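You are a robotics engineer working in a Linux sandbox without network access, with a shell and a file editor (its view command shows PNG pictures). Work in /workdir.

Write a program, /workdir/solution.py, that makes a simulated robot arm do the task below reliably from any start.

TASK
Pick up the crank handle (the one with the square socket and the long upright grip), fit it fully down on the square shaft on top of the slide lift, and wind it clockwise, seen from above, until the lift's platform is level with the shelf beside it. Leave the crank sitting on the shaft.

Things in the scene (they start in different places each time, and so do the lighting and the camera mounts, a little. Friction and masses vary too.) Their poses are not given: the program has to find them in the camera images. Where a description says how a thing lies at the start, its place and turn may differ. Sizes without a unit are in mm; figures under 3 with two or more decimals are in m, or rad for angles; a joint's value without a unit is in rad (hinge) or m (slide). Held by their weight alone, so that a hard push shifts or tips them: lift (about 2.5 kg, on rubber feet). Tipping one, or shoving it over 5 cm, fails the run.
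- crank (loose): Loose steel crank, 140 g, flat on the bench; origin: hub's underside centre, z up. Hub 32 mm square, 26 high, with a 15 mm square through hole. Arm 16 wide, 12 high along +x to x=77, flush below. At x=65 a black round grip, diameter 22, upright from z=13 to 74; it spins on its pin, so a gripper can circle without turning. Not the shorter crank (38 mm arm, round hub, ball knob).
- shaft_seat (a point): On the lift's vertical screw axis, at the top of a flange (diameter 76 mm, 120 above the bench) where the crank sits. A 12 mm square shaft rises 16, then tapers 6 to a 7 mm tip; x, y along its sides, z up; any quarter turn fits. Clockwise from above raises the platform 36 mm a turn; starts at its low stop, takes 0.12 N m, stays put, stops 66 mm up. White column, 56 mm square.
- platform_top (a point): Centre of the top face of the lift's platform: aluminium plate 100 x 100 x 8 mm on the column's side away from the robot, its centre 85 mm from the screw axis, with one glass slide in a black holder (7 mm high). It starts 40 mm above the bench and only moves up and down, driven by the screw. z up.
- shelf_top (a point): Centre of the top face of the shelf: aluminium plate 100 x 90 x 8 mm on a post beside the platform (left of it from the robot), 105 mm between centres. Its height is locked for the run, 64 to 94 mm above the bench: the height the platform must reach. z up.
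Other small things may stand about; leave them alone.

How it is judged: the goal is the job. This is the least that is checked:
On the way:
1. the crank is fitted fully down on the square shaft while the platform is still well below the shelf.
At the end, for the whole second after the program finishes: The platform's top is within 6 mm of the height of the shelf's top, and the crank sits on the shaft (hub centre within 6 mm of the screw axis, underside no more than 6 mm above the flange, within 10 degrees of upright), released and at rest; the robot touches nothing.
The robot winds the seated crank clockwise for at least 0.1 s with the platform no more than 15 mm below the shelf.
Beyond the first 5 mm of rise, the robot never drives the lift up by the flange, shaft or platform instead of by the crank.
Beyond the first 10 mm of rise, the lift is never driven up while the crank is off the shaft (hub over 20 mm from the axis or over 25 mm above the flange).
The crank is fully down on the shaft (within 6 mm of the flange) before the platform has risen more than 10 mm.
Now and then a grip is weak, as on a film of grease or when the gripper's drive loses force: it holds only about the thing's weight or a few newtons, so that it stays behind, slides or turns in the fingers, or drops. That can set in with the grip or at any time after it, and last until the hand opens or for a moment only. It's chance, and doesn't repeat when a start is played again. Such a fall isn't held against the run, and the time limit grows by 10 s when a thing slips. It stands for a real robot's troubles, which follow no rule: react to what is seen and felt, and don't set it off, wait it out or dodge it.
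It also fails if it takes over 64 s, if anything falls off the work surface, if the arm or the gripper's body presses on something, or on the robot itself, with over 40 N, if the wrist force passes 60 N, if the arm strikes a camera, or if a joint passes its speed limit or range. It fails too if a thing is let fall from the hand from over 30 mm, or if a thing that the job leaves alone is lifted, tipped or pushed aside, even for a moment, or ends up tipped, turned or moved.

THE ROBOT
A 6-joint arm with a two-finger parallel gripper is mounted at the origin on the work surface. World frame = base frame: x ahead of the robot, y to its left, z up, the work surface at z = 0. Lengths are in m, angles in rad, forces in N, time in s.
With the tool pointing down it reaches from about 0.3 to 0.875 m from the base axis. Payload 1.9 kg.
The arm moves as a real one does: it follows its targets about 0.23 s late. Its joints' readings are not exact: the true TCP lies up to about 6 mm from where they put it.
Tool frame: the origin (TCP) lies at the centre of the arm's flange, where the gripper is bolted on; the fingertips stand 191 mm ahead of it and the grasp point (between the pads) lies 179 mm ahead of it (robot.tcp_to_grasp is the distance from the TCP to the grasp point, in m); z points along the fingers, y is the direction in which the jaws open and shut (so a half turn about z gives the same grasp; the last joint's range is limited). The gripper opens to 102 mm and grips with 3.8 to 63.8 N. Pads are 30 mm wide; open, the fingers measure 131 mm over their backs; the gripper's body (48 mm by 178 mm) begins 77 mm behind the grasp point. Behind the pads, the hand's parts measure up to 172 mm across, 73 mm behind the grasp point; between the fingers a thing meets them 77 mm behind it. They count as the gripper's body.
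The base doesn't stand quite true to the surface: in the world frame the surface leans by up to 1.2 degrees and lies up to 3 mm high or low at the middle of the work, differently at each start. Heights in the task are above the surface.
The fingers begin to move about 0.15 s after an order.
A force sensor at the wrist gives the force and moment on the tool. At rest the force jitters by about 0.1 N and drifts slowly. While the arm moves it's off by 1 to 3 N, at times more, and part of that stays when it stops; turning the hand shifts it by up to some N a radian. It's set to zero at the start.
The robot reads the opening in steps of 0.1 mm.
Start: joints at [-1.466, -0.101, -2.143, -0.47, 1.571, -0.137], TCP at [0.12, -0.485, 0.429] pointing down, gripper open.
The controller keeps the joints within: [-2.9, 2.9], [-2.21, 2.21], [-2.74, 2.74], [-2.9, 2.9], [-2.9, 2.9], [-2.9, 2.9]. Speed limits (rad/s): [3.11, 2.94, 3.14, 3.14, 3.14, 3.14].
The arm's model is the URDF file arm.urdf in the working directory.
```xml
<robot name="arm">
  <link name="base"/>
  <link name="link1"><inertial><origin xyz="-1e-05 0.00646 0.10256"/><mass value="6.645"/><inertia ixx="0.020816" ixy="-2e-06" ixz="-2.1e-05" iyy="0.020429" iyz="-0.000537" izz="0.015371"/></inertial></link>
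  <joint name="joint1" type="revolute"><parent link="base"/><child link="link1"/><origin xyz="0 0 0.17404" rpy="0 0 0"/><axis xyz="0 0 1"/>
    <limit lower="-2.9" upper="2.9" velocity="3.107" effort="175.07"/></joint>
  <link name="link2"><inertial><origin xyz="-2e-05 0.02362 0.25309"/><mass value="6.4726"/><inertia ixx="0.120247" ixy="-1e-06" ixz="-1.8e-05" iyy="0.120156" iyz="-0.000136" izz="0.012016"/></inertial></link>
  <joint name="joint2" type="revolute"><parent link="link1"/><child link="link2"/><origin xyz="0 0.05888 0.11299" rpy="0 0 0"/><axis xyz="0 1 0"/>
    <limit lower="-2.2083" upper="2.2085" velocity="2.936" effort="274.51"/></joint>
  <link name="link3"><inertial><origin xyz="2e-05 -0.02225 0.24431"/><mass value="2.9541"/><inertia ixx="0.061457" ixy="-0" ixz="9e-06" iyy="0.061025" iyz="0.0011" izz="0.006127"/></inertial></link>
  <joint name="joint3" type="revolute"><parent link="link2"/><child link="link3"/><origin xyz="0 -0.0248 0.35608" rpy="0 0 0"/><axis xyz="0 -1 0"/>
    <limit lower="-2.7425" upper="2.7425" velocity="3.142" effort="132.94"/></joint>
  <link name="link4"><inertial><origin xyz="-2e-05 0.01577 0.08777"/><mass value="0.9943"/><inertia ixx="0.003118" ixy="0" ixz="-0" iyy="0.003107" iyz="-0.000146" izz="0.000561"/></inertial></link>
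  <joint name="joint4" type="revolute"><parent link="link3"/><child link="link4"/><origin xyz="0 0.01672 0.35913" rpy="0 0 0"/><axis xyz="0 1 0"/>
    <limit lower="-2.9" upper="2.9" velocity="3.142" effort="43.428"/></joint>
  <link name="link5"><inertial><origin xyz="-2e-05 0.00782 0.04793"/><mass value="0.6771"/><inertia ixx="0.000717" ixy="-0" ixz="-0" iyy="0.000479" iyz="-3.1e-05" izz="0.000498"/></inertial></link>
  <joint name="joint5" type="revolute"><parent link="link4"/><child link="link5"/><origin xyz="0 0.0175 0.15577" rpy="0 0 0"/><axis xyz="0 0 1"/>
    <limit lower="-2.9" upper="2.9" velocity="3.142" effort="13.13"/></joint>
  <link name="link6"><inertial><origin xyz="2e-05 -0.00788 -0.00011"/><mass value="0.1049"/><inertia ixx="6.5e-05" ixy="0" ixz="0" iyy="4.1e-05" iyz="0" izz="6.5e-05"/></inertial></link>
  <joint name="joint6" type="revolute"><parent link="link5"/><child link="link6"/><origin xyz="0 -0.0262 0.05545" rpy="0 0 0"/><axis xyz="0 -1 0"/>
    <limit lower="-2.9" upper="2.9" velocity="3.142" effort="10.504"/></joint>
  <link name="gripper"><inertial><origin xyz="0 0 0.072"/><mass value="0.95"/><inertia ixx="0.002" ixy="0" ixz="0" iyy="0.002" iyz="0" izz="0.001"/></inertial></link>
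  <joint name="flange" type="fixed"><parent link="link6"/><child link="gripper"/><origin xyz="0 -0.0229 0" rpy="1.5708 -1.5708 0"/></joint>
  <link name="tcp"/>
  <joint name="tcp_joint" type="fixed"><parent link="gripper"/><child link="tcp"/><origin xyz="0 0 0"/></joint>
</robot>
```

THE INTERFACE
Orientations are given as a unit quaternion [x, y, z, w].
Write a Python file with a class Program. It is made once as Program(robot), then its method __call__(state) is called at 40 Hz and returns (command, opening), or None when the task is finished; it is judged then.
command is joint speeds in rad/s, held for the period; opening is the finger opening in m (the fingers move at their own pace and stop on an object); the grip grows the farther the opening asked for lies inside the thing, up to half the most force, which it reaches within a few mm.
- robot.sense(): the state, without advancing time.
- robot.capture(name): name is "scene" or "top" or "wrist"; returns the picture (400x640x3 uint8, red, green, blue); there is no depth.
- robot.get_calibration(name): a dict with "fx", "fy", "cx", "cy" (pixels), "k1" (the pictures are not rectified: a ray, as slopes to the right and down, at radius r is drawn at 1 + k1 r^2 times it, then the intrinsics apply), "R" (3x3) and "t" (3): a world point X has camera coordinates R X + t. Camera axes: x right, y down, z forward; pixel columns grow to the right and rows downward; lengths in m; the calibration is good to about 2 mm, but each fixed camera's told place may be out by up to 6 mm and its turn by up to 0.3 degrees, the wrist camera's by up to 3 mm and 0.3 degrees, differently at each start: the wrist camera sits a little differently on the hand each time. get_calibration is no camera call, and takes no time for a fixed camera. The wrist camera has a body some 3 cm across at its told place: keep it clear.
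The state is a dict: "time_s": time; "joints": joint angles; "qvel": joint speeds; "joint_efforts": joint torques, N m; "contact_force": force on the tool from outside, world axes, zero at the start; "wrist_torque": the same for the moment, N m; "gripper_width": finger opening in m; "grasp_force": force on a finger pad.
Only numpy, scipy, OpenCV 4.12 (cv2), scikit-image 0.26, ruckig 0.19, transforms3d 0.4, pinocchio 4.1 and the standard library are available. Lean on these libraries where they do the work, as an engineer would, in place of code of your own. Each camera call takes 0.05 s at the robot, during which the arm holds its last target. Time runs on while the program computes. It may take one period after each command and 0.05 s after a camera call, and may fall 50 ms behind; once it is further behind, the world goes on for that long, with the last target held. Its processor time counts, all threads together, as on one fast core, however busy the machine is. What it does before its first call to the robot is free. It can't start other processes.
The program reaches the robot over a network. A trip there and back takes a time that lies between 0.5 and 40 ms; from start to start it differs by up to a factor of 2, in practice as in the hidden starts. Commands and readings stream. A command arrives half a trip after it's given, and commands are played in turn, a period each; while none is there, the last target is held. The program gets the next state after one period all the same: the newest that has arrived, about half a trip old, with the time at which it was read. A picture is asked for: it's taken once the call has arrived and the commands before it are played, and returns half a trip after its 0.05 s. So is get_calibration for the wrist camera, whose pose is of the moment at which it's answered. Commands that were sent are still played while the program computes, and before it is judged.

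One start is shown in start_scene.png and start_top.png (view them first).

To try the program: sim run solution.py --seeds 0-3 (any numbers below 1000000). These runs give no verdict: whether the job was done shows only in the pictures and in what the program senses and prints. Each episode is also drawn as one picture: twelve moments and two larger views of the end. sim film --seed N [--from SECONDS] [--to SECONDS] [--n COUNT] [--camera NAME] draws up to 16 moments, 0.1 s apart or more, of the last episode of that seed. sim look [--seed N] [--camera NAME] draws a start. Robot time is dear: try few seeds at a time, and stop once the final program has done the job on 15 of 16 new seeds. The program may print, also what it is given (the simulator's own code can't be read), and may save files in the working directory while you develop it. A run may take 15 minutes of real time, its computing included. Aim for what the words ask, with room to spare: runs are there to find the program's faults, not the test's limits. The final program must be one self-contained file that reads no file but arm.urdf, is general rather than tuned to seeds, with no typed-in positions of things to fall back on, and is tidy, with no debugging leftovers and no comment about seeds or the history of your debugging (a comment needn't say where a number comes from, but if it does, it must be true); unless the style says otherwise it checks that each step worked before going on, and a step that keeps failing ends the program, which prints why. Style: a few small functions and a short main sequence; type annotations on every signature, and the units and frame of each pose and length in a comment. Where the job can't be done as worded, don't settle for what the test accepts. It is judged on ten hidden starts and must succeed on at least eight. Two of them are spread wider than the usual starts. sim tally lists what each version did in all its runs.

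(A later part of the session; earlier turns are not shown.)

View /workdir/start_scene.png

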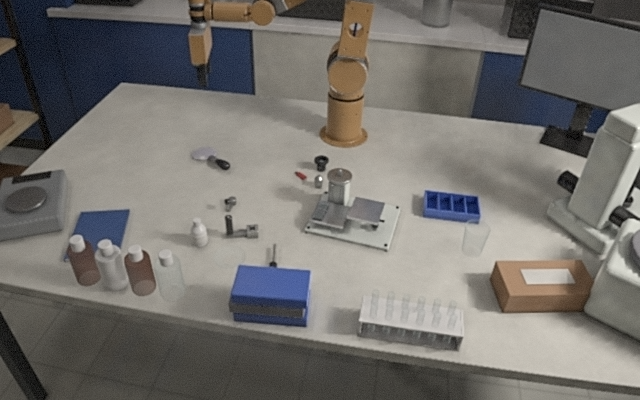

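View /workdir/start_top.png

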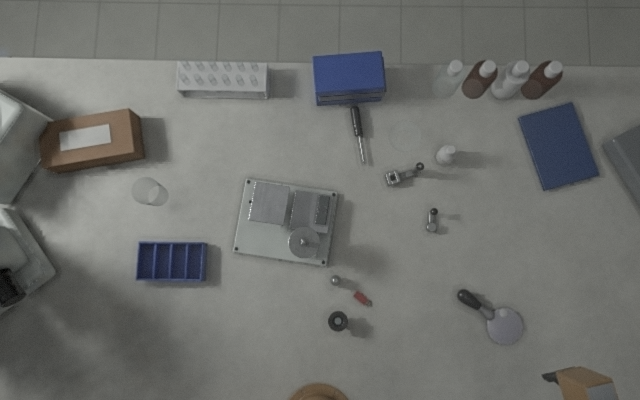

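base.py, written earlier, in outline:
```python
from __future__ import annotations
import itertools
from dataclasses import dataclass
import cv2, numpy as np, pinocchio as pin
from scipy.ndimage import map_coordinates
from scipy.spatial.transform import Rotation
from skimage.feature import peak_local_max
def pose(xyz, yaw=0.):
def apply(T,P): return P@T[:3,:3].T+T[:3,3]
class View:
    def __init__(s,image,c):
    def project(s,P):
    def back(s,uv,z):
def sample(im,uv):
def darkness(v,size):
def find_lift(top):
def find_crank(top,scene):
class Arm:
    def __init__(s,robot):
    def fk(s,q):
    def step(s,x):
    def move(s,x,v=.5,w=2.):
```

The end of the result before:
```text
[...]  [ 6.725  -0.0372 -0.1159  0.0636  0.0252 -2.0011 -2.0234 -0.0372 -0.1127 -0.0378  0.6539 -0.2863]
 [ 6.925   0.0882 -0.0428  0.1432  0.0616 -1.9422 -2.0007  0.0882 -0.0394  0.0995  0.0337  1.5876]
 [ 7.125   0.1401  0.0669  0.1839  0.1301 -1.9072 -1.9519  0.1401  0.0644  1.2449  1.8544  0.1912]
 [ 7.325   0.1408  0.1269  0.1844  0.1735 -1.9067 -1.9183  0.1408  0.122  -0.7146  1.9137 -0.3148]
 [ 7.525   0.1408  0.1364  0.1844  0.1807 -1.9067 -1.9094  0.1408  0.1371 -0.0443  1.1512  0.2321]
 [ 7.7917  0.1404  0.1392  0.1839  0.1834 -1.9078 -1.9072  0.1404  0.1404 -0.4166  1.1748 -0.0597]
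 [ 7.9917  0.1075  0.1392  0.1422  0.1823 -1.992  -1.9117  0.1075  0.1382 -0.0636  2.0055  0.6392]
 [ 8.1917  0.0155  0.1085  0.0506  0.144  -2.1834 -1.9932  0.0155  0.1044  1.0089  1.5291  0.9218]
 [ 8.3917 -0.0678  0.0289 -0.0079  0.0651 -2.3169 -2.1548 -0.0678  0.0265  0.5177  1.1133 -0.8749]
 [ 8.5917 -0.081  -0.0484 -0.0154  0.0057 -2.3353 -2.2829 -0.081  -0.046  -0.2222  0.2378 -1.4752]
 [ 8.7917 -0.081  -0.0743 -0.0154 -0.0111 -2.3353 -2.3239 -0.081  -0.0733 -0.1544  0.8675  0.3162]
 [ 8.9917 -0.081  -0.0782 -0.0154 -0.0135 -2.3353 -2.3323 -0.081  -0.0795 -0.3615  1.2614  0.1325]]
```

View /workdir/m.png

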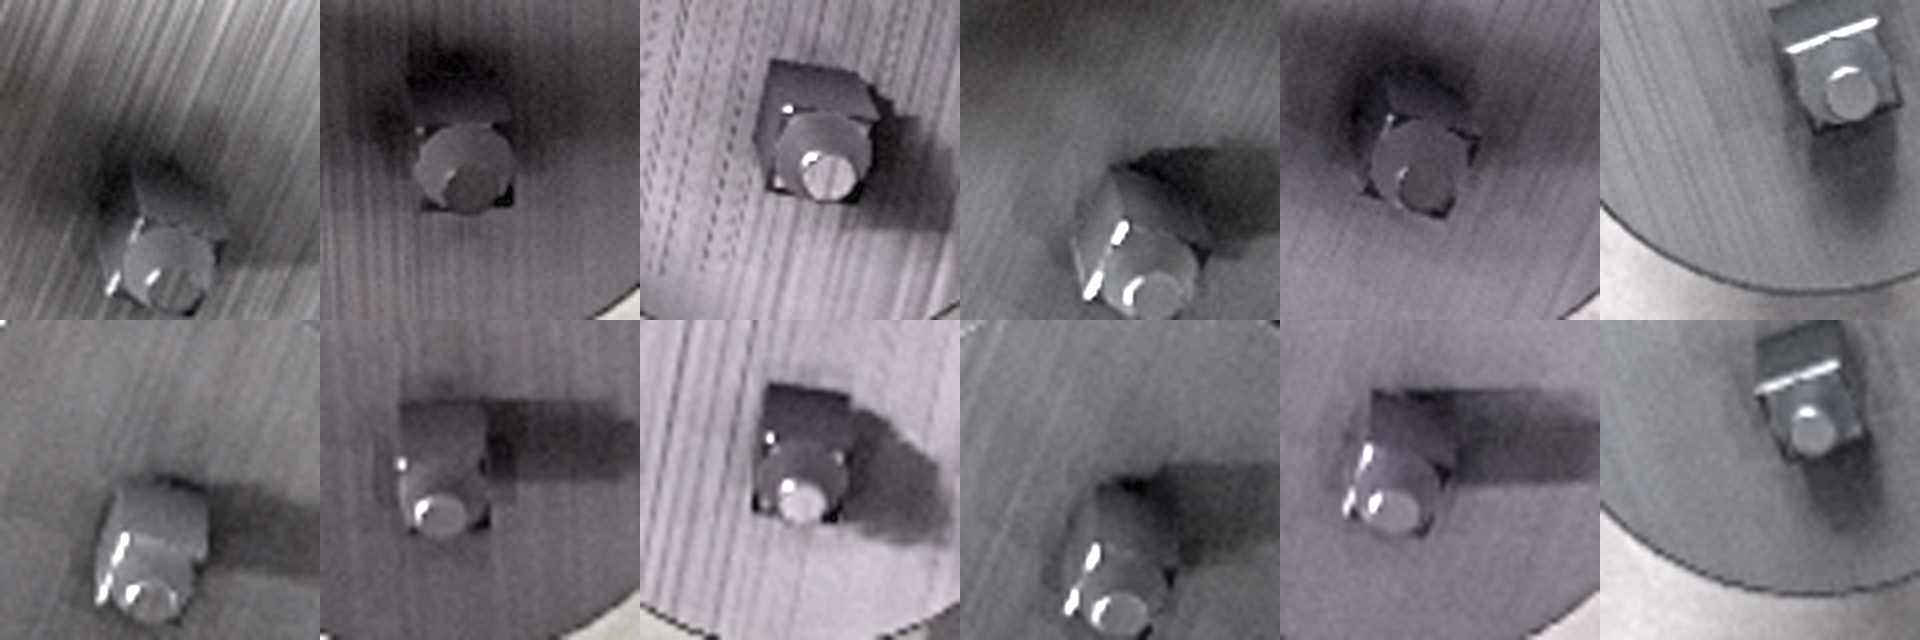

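```bash
cd /workdir; cat > vis.py <<'E'
from __future__ import annotations
from typing import Callable
import cv2, numpy as np, pinocchio as pin
from scipy.ndimage import map_coordinates
from scipy.spatial.transform import Rotation
from skimage.feature import peak_local_max
Array=np.ndarray
def pose(xyz, yaw=0.):
    c,s=np.cos(yaw),np.sin(yaw)
    return np.array([[c,-s,0,xyz[0]],[s,c,0,xyz[1]],[0,0,1,xyz[2]],[0,0,0,1.]])
def apply(T,P): return np.asarray(P)@T[:3,:3].T+T[:3,3]
def yaw_of(T): return float(np.arctan2(T[1,0],T[0,0]))
def sample(im,uv):
    return map_coordinates(im,[uv[...,1],uv[...,0]],order=1,mode='nearest')
class View:
    def __init__(s,image,c):
        s.rgb=image;s.grey=cv2.cvtColor(image,cv2.COLOR_RGB2GRAY).astype(np.float32)
        s.R,s.t,s.k1=np.array(c['R']),np.array(c['t']),c['k1'];s.f=np.array([c['fx'],c['fy']]);s.c=np.array([c['cx'],c['cy']]);s.eye=-s.R.T@s.t
        lg=np.log(cv2.GaussianBlur(s.grey,(0,0),.6)+20)
        s.gx=cv2.Scharr(lg,-1,1,0)/32;s.gy=cv2.Scharr(lg,-1,0,1)/32
    def project(s,P):
        C=P@s.R.T+s.t;p=C[...,:2]/C[...,2:]
        return p*(1+s.k1*np.minimum((p*p).sum(-1,keepdims=True),1.5))*s.f+s.c
    def back(s,uv,z):
        d=(uv-s.c)/s.f;p=d
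        for _ in range(5):p=d/(1+s.k1*(p*p).sum(-1,keepdims=True))
        r=np.c_[p,np.ones(len(p))]@s.R
        return s.eye+r*((z-s.eye[2])/r[:,2:])
class Prism:
    def __init__(s,outline,z0,z1,shade=.7,step=.004,rims=(0,1),solid=True):
        n=len(outline);s.lo,s.hi=np.c_[outline,np.full(n,z0)],np.c_[outline,np.full(n,z1)]
        side=np.roll(s.lo,-1,0)-s.lo;nrm=np.cross(side,[0,0,1]);nrm/=np.linalg.norm(nrm,axis=1,keepdims=True)
        s.N=np.r_[nrm,[[0,0,1],[0,0,-1]]];s.d=np.r_[(nrm*s.lo).sum(1),z1,-z0]
        s.shade,s.step,s.rims,s.solid=shade,step,rims,solid
    def edges(s,eye):
        n=len(s.lo);front=(s.N@eye>s.d)[:n]
        A=[(s.lo,s.hi)[r] for r in s.rims];B=[np.roll(a,-1,0) for a in A]
        if 0 in s.rims:
            k=front!=np.roll(front,1);A.append(s.lo[k]);B.append(s.hi[k])
        if not A: return np.zeros((0,3)),np.zeros((0,3))
        A,B=np.vstack(A),np.vstack(B);L=np.linalg.norm(B-A,axis=1);m=np.maximum(np.round(L/s.step),1).astype(int)
        i=np.repeat(np.arange(len(A)),m);u=np.concatenate([(np.arange(k)+.5)/k for k in m])
        return A[i]+(B-A)[i]*u[:,None],((B-A)/L[:,None])[i]
    def hides(s,eye,P):
        a=s.N@eye-s.d+2e-4;b=P@s.N.T-s.d+2e-4
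        t=a/np.where(abs(a-b)<1e-12,1e-12,a-b)
        enter=np.where((a>0)&(b<=0),t,0).max(1);leave=np.where((a<=0)&(b>0),t,1).min(1)
        return (enter<leave)&~((a>0)&(b>0)).any(1)
def rect(x,y,w,h): return np.array([x,y])+np.array([[-w,-h],[w,-h],[w,h],[-w,h]])/2
def disc(x,y,d,n=16):
    a=np.arange(n)*2*np.pi/n;return np.array([x,y])+d/2/np.cos(np.pi/n)*np.c_[np.cos(a),np.sin(a)]
CRANK=[Prism(rect(.0465,0,.061,.016),0,.012,.7,.003),Prism(rect(0,0,.032,.032),0,.026,.7,.002),
       Prism(rect(0,0,.015,.015),.025,.026,.3,.0015,(1,),False),Prism(disc(.065,0,.022),.013,.074,.25,.003)]
def outline(view,parts,T,rows=360):
    eye=apply(np.linalg.inv(T),view.eye);E=[p.edges(eye) for p in parts]
    P,D=np.vstack([e[0] for e in E]),np.vstack([e[1] for e in E]);own=np.repeat(np.arange(len(E)),[len(e[0]) for e in E])
    uv=view.project(apply(T,P));keep=(uv>4).all(1)&(uv<[635,rows]).all(1)
    for p in parts:
        if p.solid: keep&=~p.hides(eye,P)
    n=view.project(apply(T,P+D*1e-3))-uv;L=np.linalg.norm(n,axis=1,keepdims=True);n=n[:,::-1]*[1,-1]/np.maximum(L,1e-9)
    return P[keep],own[keep],uv[keep],n[keep]
def response(view,uv,n):
    return sample(view.gx,uv)*n[...,0]+sample(view.gy,uv)*n[...,1]
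def match(view,uv,n,reach):
    off=np.arange(-reach-.5,reach+.51,.5);Q=uv[:,None]+off[:,None]*n[:,None];tg=n[:,None,::-1]*[1,-1]
    g=abs(sum(response(view,Q+k*tg,n[:,None]) for k in (-1.5,0,1.5)))/3
    peak=(g[:,1:-1]>=g[:,:-2])&(g[:,1:-1]>=g[:,2:])
    v=peak*np.sqrt(g[:,1:-1])*np.exp(-.5*(off[1:-1]/reach)**2);k=v.argmax(1)+1;r=np.arange(len(k))
    a,b,c=g[r,k-1],g[r,k],g[r,k+1]
    return off[k]+.25*np.clip((a-c)/np.minimum(a-2*b+c,-1e-9),-1,1),(v.max(1)>0)*np.clip((b-.008)/.03,0,1)
def nudge(T,x):
    U=T.copy();U[:3,:3]=T[:3,:3]@pin.exp3(np.asarray(x[3:6],float));U[:3,3]+=T[:3,:3]@x[:3];return U
def fit(view,parts,T,sigma,reaches=(4,3,2,2,1.5)):
    """sigma: prior spread of the 6 pose params"""
    x=np.zeros(6);sigma=np.asarray(sigma)
    for reach in reaches:
        U=nudge(T,x);P,_,uv,n=outline(view,parts,U);d,w=match(view,uv,n,reach)
        J=np.stack([((view.project(apply(nudge(T,x+e*1e-5),P))-uv)*n).sum(1)/1e-5 for e in np.eye(6)],1)
        dx=np.zeros(6)
        for _ in range(4):
            W=.2*w/(1+((d-J@dx)/(.35*reach))**2)
            dx=np.linalg.solve(J.T@(J*W[:,None])+np.diag(sigma**-2.),J.T@(W*d)-x/sigma**2)
        x=x+dx
    return nudge(T,x),float((w*(abs(d-J@dx)<1)).mean())
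def snap(view,parts,T,span,yaws=(0,),lifts=(0,)):
    """Grid search of image shift, yaw and height"""
    best=(-1,T);s=np.arange(-span,span+1)
    gx,gy=(cv2.copyMakeBorder(g,span,span,span,span,cv2.BORDER_CONSTANT) for g in (view.gx,view.gy));W=gx.shape[1]
    shift=(s[:,None]*W+s[None]).ravel()
    for z in lifts:
      for a in yaws:
        U=T@pose([0,0,z],a);P,_,uv,n=outline(view,parts,U)
        if len(P)<20: continue
        ij=np.round(uv).astype(int)+span;idx=(ij[:,1]*W+ij[:,0])[:,None]+shift;n=n.astype(np.float32)
        sc=np.minimum(abs(gx.take(idx)*n[:,:1]+gy.take(idx)*n[:,1:]),.06).mean(0)/.06;k=sc.argmax()
        if sc[k]>best[0]:
            c=apply(U,P.mean(0));m=view.back(view.project(c[None])+[s[k%len(s)],s[k//len(s)]],c[2])[0]
            best=(sc[k],pose(m-c)@U)
    return best[1],best[0]
def draw(view,parts,T,z=2,im=None):
    if im is None: im=cv2.resize(cv2.convertScaleAbs(view.rgb[...,::-1],alpha=1.3),None,fx=z,fy=z,interpolation=cv2.INTER_CUBIC)
    for p in outline(view,parts,T)[2]: cv2.circle(im,tuple(np.round((p+.5)*z-.5).astype(int)),1,(0,0,255),-1)
    return im
E
cat > t3.py <<'E'
from vis import *
import pickle,glob,time
from scipy.optimize import least_squares
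np.set_printoptions(precision=4,suppress=True,linewidth=200)
D=[pickle.load(open(f,'rb')) for f in sorted(glob.glob('d1/*'))]
import base
ims=[]
for d in D:
    ax,yaw,k=d['guess']
    T=pose([k[0],k[1],0],k[2]);row=[]
    for n in('c0','c1'):
        t0=time.time();v=View(*d[n]);T,s=snap(v,CRANK,T,14,np.radians([-12,-8,-4,0,4,8,12]),(-.006,0,.006));T,q=fit(v,CRANK,T,[.01,.01,.01,.02,.02,.2])
        print(n,T[:3,3],T[:2,2],np.degrees(yaw_of(T)),s,q,time.time()-t0)
        c=v.project(apply(T,[.03,0,.03])).astype(int)*2;im=draw(v,CRANK,T);row.append(cv2.getRectSubPix(im,(320,420),tuple(c.astype(float))))
    ims.append(np.vstack(row))
    # triangulate screws in lift frame
    V=[View(*d[n]) for n in('l0','l1','l2')];L=pose(ax,yaw)
    F=[Prism(disc(0,0,.076,48),.114,.12,rims=(1,))]
    for v in (V[0],V[2]):
        U,s=snap(v,F,L,20,lifts=(-.006,0,.006));U,q=fit(v,F,U,[.01,.01,.01,.001,.001,.001]);print(' fl',U[:3,3],s,q)
    S=[]
    for sx,sy in((-.044,-.064),(-.044,.168),(.138,-.064),(.138,.168)):
        obs=[]
        for v in V:
            p=v.project(apply(L,[sx,sy,.012]));dk=base.darkness(v,21);a=np.round(p).astype(int)
            if a.min()<18 or a[1]>340: continue
            w=dk[a[1]-18:a[1]+19,a[0]-18:a[0]+19]>.35;n_,lab,st,cen=cv2.connectedComponentsWithStats(w.astype(np.uint8))
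            for i in range(1,n_):
                if 60<st[i,4]<220 and abs(st[i,2]-st[i,3])<3 and st[i,4]>.68*st[i,2]*st[i,3]: obs.append((v,cen[i]+a-18,st[i,4]))
        if len(obs)>1:
            r=least_squares(lambda X:np.concatenate([v.project(X)-p for v,p,_ in obs]),apply(L,[sx,sy,.012]));print('  screw',apply(np.linalg.inv(U),r.x),len(obs),r.cost,2*np.sqrt(obs[0][2]/np.pi)*np.linalg.norm(r.x-obs[0][0].eye)/430)
cv2.imwrite('m.png',np.hstack(ims))
E
python3 t3.py
```

View /workdir/m.png

```text
c0 [ 0.5451 -0.3522 -0.0123] [-0.001   0.0061] -10.382026388168246 0.8516936 0.7920146425151532 0.17697548866271973
c1 [ 0.5422 -0.3518 -0.0164] [0.0248 0.007 ] -9.698809772699159 0.80319417 0.7796464418699006 0.19029736518859863
 fl [0.4802 0.018  0.0034] 0.4312232 0.3059400580235383
 fl [0.4728 0.0269 0.0043] 0.44183877 0.3308037283145407
  screw [-0.0519  0.1595  0.0106] 2 0.006365537316901481 0.0117598532497352
c0 [ 0.574  -0.1273 -0.0019] [-0.0058  0.0022] 136.09553602283552 0.85821563 0.8036104171888551 0.12418532371520996
c1 [ 0.5734 -0.1266 -0.0039] [-0.0095  0.0108] 137.50404739484776 0.8037112 0.7529988585158557 0.09635496139526367
 fl [ 0.4872  0.1661 -0.0039] 0.9156317 0.9551531698888249
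 fl [ 0.5021  0.1765 -0.0084] 0.3825291 0.31370850026737296
  screw [-0.0485  0.171   0.0223] 3 0.0974572469781675 0.01185443537317164
  screw [ 0.13   -0.0607  0.025 ] 2 0.09670014981802498 0.009778305471302795
  screw [0.1318 0.1692 0.0253] 2 0.128409295510278 0.012599649451867577
c0 [ 0.587  -0.2091 -0.0021] [ 0.0096 -0.0005] -98.47508133826986 0.84787613 0.8088815792504704 0.09547662734985352
c1 [ 0.5867 -0.2066 -0.0052] [-0.0003  0.0036] -98.62918523783374 0.85958296 0.7832293958569858 0.08547568321228027
 fl [ 0.5314  0.0381 -0.0087] 0.43373546 0.35936329451199994
 fl [ 0.5196  0.0395 -0.0074] 0.47644192 0.450319306894313
  screw [-0.0461  0.1712  0.0228] 3 0.08944365589684229 0.011867069633108936
  screw [ 0.135  -0.0592  0.0201] 2 0.0005475479247845267 0.010477104427641819
  screw [0.1347 0.1711 0.0217] 2 0.0012972295891345313 0.012984647505703783
c0 [ 0.4914 -0.1023  0.0001] [ 0.0016 -0.0102] -54.3401172160906 0.8156582 0.7600077963393947 0.0877084732055664
c1 [ 0.4919 -0.1003  0.0015] [-0.0028 -0.0108] -54.39735013397529 0.73172057 0.6797352642692066 0.08838081359863281
 fl [ 0.5495  0.2046 -0.0062] 0.47568813 0.41916065972474553
 fl [ 0.5439  0.2068 -0.0056] 0.38661116 0.21671523300471654
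  screw [-0.0479  0.168   0.0293] 2 0.18343607116773608 0.011266330113657911
c0 [ 0.5474 -0.207   0.0029] [ 0.0118 -0.0055] 5.2016366177087665 0.91223395 0.8319473114059247 0.09070158004760742
c1 [ 0.5474 -0.2074  0.0014] [0.0201 0.0077] 4.628280684423857 0.8565938 0.7699942973348124 0.10130429267883301
 fl [ 0.5518  0.0471 -0.0016] 0.9780658 0.9278293169453541
 fl [ 0.5527  0.0469 -0.0005] 0.3481456 0.9583333333333334
  screw [0.1413 0.1799 0.0123] 2 0.34530372940206644 0.012572987423542735
c0 [ 0.5647 -0.2401 -0.0039] [ 0.0148 -0.    ] -75.04260191209784 0.46893728 0.39739683449907787 0.09608697891235352
c1 [ 0.5709 -0.2465 -0.0023] [ 0.0181 -0.002 ] -77.71869691943076 0.7506661 0.8494071299346823 0.08107233047485352
 fl [ 0.6173  0.1101 -0.0079] 0.4095624 0.23302677954027903
 fl [ 0.6098  0.1023 -0.0113] 0.4047996 0.26206544021367373
```

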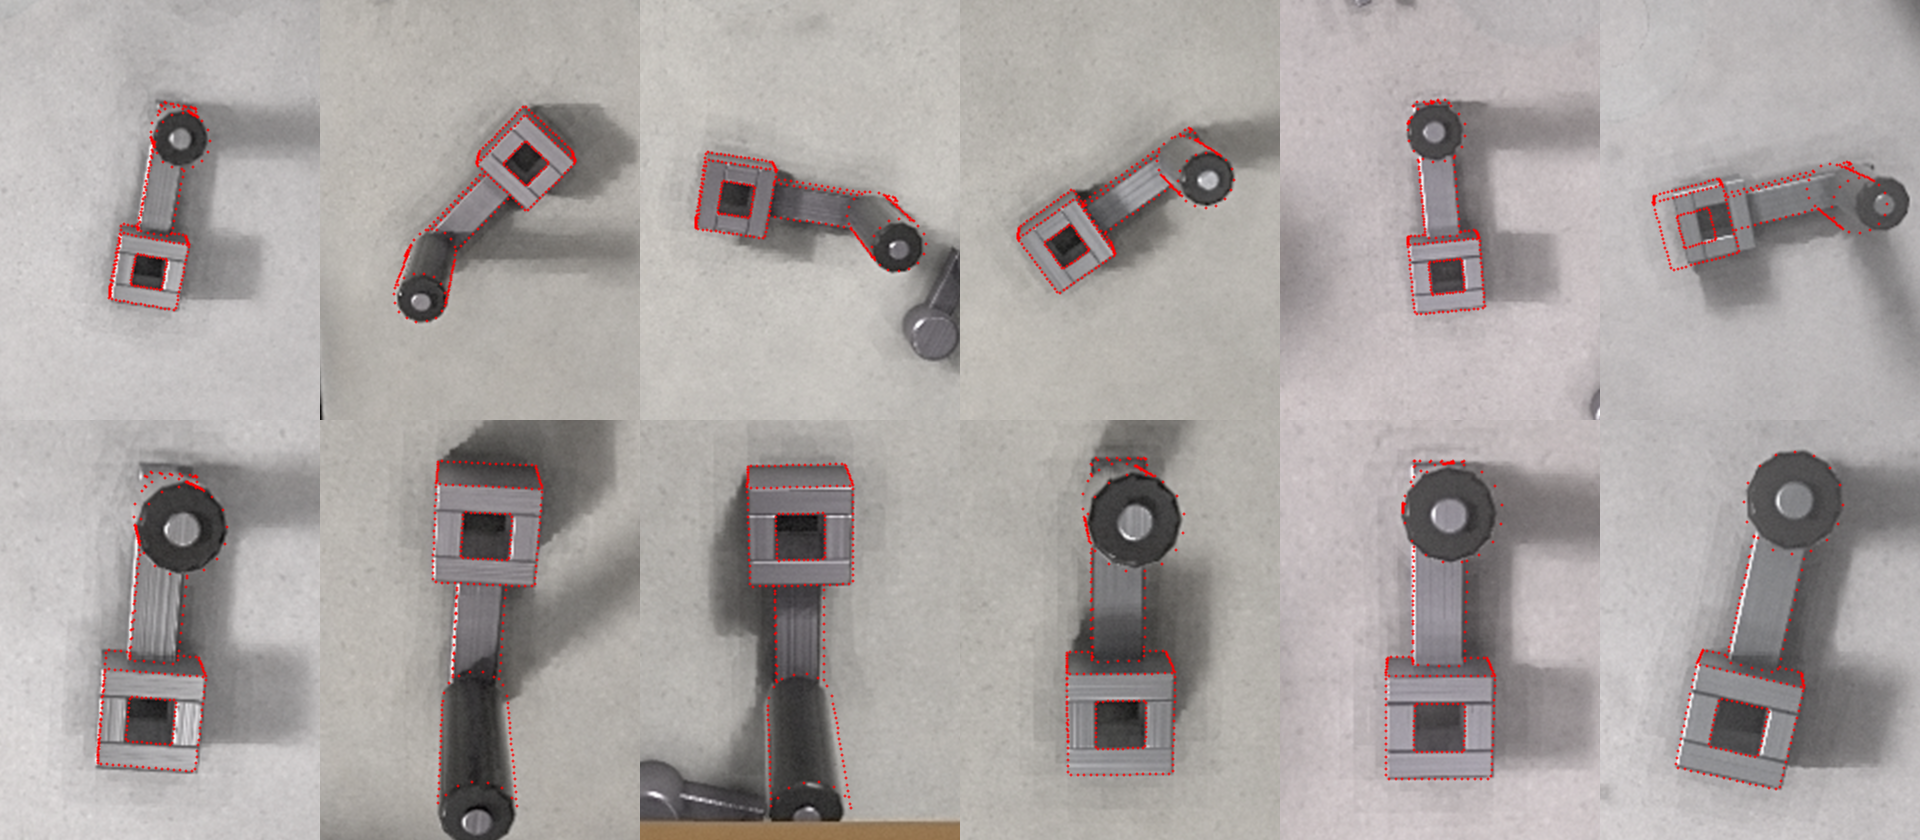

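```bash
cd /workdir; python3 - <<'E'
s=open('vis.py').read()
a=s.index('def snap');b=s.index('def draw')
s=s[:a]+'''def snap(view,parts,T,span,yaws=(0,),lifts=(0,),limit=160):
    """Grid search of image shift, yaw and height"""
    best=(-1,T);s=np.arange(-span,span+1,2)
    a=np.arange(8)*np.pi/8
    maps=np.stack([cv2.copyMakeBorder(cv2.GaussianBlur(np.minimum(abs(view.gx*np.float32(np.cos(t))+view.gy*np.float32(np.sin(t)))/.06,1),(0,0),1.),span,span,span,span,cv2.BORDER_CONSTANT) for t in a])
    maps-=.5*np.roll(maps,4,0)
    H,W=maps.shape[1:];shift=(s[:,None]*W+s[None]).ravel()
    P,_,_,n=outline(view,parts,T)
    if len(P)<20: return T,0.
    k=np.linspace(0,len(P)-1,min(len(P),limit)).astype(int);P=P[k];ang=np.arctan2(n[k,1],n[k,0])
    for z in lifts:
      for a in yaws:
        U=pose(T[:3,3]+[0,0,z],a)@pose(-T[:3,3])@T
        c=apply(T,P.mean(0));U[:3,3]+=view.back(view.project(c[None]),c[2]+z)[0]-apply(U,P.mean(0))
        ij=np.clip(np.round(view.project(apply(U,P))).astype(int),0,[639,399])+span
        b=np.round((ang-a)*8/np.pi).astype(int)%8
        sc=maps.take(((b*H+ij[:,1])*W+ij[:,0])[:,None]+shift).mean(0);k=sc.argmax()
        if sc[k]>best[0]:
            c=apply(U,P.mean(0));m=view.back(view.project(c[None])+[s[k%len(s)],s[k//len(s)]],c[2])[0]
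            best=(sc[k],pose(m-c)@U)
    return best[1],best[0]
'''+s[b:]
s=s.replace("Prism(disc(.065,0,.022),.013,.074,.25,.003)]","Prism(disc(.065,0,.0216,24),.013,.074,.25,.003),Prism(disc(.065,0,.008,10),.074,.075,.9,.003,(1,),False)]")
s=s.replace("n=n[:,::-1]*[1,-1]/np.maximum(L,1e-9)","n=n[:,::-1]*[1,-1]/np.maximum(L,1e-9);keep&=L[:,0]>.3*np.median(L)")
open('vis.py','w').write(s)
E
cat > t4.py <<'E'
from vis import *
import pickle,glob,time
from scipy.optimize import least_squares
np.set_printoptions(precision=4,suppress=True,linewidth=200)
D=[pickle.load(open(f,'rb')) for f in sorted(glob.glob('d1/*'))]
def lift(h,p=.04,zs=.019):
    return [Prism(disc(0,0,.076,64),.114,.12,rims=(1,)),Prism(rect(.085,.105,.1,.09),h-.008,h,rims=(1,)),Prism(rect(.085,0,.1,.1),p-.008,p,rims=(1,)),Prism(rect(0,0,.056,.056),.02,.114,rims=())]+[Prism(disc(x,y,.010,10),zs-.002,zs,rims=(1,)) for x in(-.048,.134) for y in (-.061,.171)]
ims=[]
for d in D:
    ax,yaw,k=d['guess']
    T=pose([k[0],k[1],0],k[2]);row=[]
    for n in('c0','c1'):
        t0=time.time();v=View(*d[n]);T,s=snap(v,CRANK,T,30,np.radians([-12,-8,-4,0,4,8,12]),(-.012,0,.012));T,q=fit(v,CRANK,T,[.01,.01,.02,.02,.02,.2])
        print(n,T[:3,3],T[:2,2],np.degrees(yaw_of(T)),s,q,time.time()-t0,len(outline(v,CRANK,T)[0]))
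    V=[View(*d[n]) for n in('l0','l1','l2')];L=pose(ax,yaw)@pose([.004,-.003,0])
    M=lift(.08);M1=M[:1]+M[2:]
    L,s=snap(V[0],M1,L,36,np.radians([-2,0,2]),(-.012,-.006,0,.006,.012));L,q=fit(V[0],M1,L,[.01,.01,.02,.02,.02,.1]);print(' L',L[:3,3],L[:2,2],np.degrees([yaw_of(L),yaw]),s,q)
    for v in V:
        U,q=fit(v,M1,L,[.003,.003,.003,.005,.005,.005])
        hs=np.arange(.058,.1,.0005);sc=[]
        for h in hs:
            P,o,uv,n=outline(v,lift(h),U);sc.append(np.minimum(abs(response(v,uv[o==1],n[o==1])),.1).mean())
        h=hs[np.argmax(sc)];print('  ',U[:3,3],q,'h',h,max(sc),np.median(sc))
        if v is V[0]: ims.append(draw(v,lift(h),U)[40:760,160:900])
cv2.imwrite('m.png',np.vstack([np.hstack(ims[:3]),np.hstack(ims[3:])]))
E
python3 t4.py
```

View /workdir/m.png

```text
c0 [ 0.5434 -0.3532 -0.0182] [0.0217 0.0123] -9.527434130507492 0.5301721 0.7980362415684388 0.20096421241760254 231
c1 [ 0.5448 -0.3522 -0.0079] [0.013  0.0142] -8.843727123554777 0.55842745 0.7174101760875378 0.06284761428833008 227
 L [ 0.4539  0.0129 -0.0014] [-0.0155 -0.0146] [-19.1065 -18.7459] 0.4509068 0.7815760346861456
   [ 0.4539  0.0129 -0.0013] 0.7770214251917195 h 0.07900000000000001 0.09474038613498208 0.04683648045771659
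   [ 0.4541  0.0126 -0.0013] 0.4925581319726723 h 0.07850000000000001 0.08859891563114722 0.034940564259570726
   [ 0.4531  0.013  -0.0018] 0.7417382535970117 h 0.07450000000000001 0.09757150607971475 0.050211964248614835
c0 [ 0.5737 -0.1272 -0.0039] [-0.012  -0.0004] 136.5105617648685 0.60867447 0.7997206095629217 0.14785075187683105 269
c1 [ 0.5736 -0.1264 -0.0043] [-0.0172  0.0093] 136.8537966346126 0.56990105 0.7995024754187905 0.08898138999938965 259
 L [ 0.4902  0.1661 -0.0019] [-0.0155 -0.0009] [5.3967 3.999 ] 0.4932905 0.640003040317782
   [ 0.4902  0.1662 -0.0019] 0.640435901167527 h 0.059000000000000004 0.05126145368295271 0.015947225319973706
   [ 0.4903  0.1663 -0.0033] 0.5330223943939569 h 0.058 0.035333720289950826 0.020816896688667402
   [ 0.4898  0.1656 -0.0028] 0.6713658991807893 h 0.0645 0.03494590147997416 0.02169900897100092
c0 [ 0.5869 -0.2092 -0.0038] [ 0.     -0.0007] -98.95854301509908 0.5183632 0.8430945069721995 0.061135292053222656 267
c1 [ 0.5869 -0.2065 -0.0049] [-0.0088  0.0052] -98.78969829534164 0.64119256 0.7723849329628787 0.06307101249694824 238
 L [ 0.5118  0.0317 -0.0038] [-0.0116 -0.0029] [ -9.8435 -10.1913] 0.47513828 0.7791443267754261
   [ 0.5119  0.0317 -0.0037] 0.781975888785978 h 0.0655 0.0820048705722034 0.03477307908277501
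   [ 0.5124  0.0329 -0.0024] 0.6147626772100275 h 0.065 0.05739060830896445 0.039250441448216
   [ 0.5114  0.0314 -0.0036] 0.7159970197231518 h 0.064 0.07493353563965914 0.03580499511357062
c0 [ 0.4915 -0.1023  0.0011] [ 0.0042 -0.0124] -54.355340881704386 0.51866734 0.8275976015901108 0.05951189994812012 228
c1 [ 0.4921 -0.1005  0.0025] [ 0.0019 -0.0095] -54.25832020934837 0.5432549 0.7246786317247641 0.06827020645141602 229
 L [0.5304 0.1991 0.0048] [-0.0014 -0.0054] [-21.6444 -22.7454] 0.48763338 0.7412374407856268
   [0.5305 0.1991 0.005 ] 0.7656497827241857 h 0.08300000000000002 0.08110020722989134 0.044629441461960184
   [0.5304 0.1993 0.0031] 0.4117733636880512 h 0.08850000000000002 0.05409461046350449 0.026189732018556372
   [0.5303 0.1989 0.0046] 0.7982372387205032 h 0.07500000000000001 0.08112898213951625 0.04456674491022979
c0 [ 0.5471 -0.2071  0.0015] [0.013  0.0004] 5.655313244746199 0.5773391 0.8976444627700929 0.06288814544677734 206
c1 [ 0.5472 -0.2073  0.0005] [0.0118 0.006 ] 5.504286071336359 0.5994325 0.7759535797117588 0.06244373321533203 209
 L [ 0.5529  0.0471 -0.0014] [-0.0073 -0.0013] [-19.3145 -19.6067] 0.51483285 0.7100900916985108
   [ 0.553   0.0471 -0.0014] 0.711482917659532 h 0.07400000000000001 0.07769252176404698 0.05090794606284293
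   [ 0.5535  0.0469 -0.0015] 0.4943725760712938 h 0.07850000000000001 0.09127123948774876 0.04246373944146487
   [ 0.5526  0.0472 -0.0018] 0.6785298565592902 h 0.0685 0.0909326905616423 0.04550432227913645
c0 [ 0.5684 -0.2479 -0.002 ] [ 0.0113 -0.0043] -77.44935355770306 0.4924116 0.9120691834212156 0.09202432632446289 228
c1 [ 0.5709 -0.2461 -0.0028] [ 0.0183 -0.0157] -77.74534949616157 0.555786 0.9176400267198475 0.09373903274536133 190
 L [ 0.606   0.0772 -0.0052] [0.0063 0.005 ] [20.5803 20.3302] 0.52029 0.6947228805987404
   [ 0.606   0.0771 -0.0055] 0.7117454471451695 h 0.07550000000000001 0.060394466074910905 0.027066605912808298
   [ 0.6063  0.0762 -0.0058] 0.6485225236805362 h 0.07150000000000001 0.07508502152416109 0.02357084548972337
   [ 0.6064  0.0775 -0.0035] 0.6966319130782854 h 0.07350000000000001 0.06689802611503334 0.033807796298969676
```

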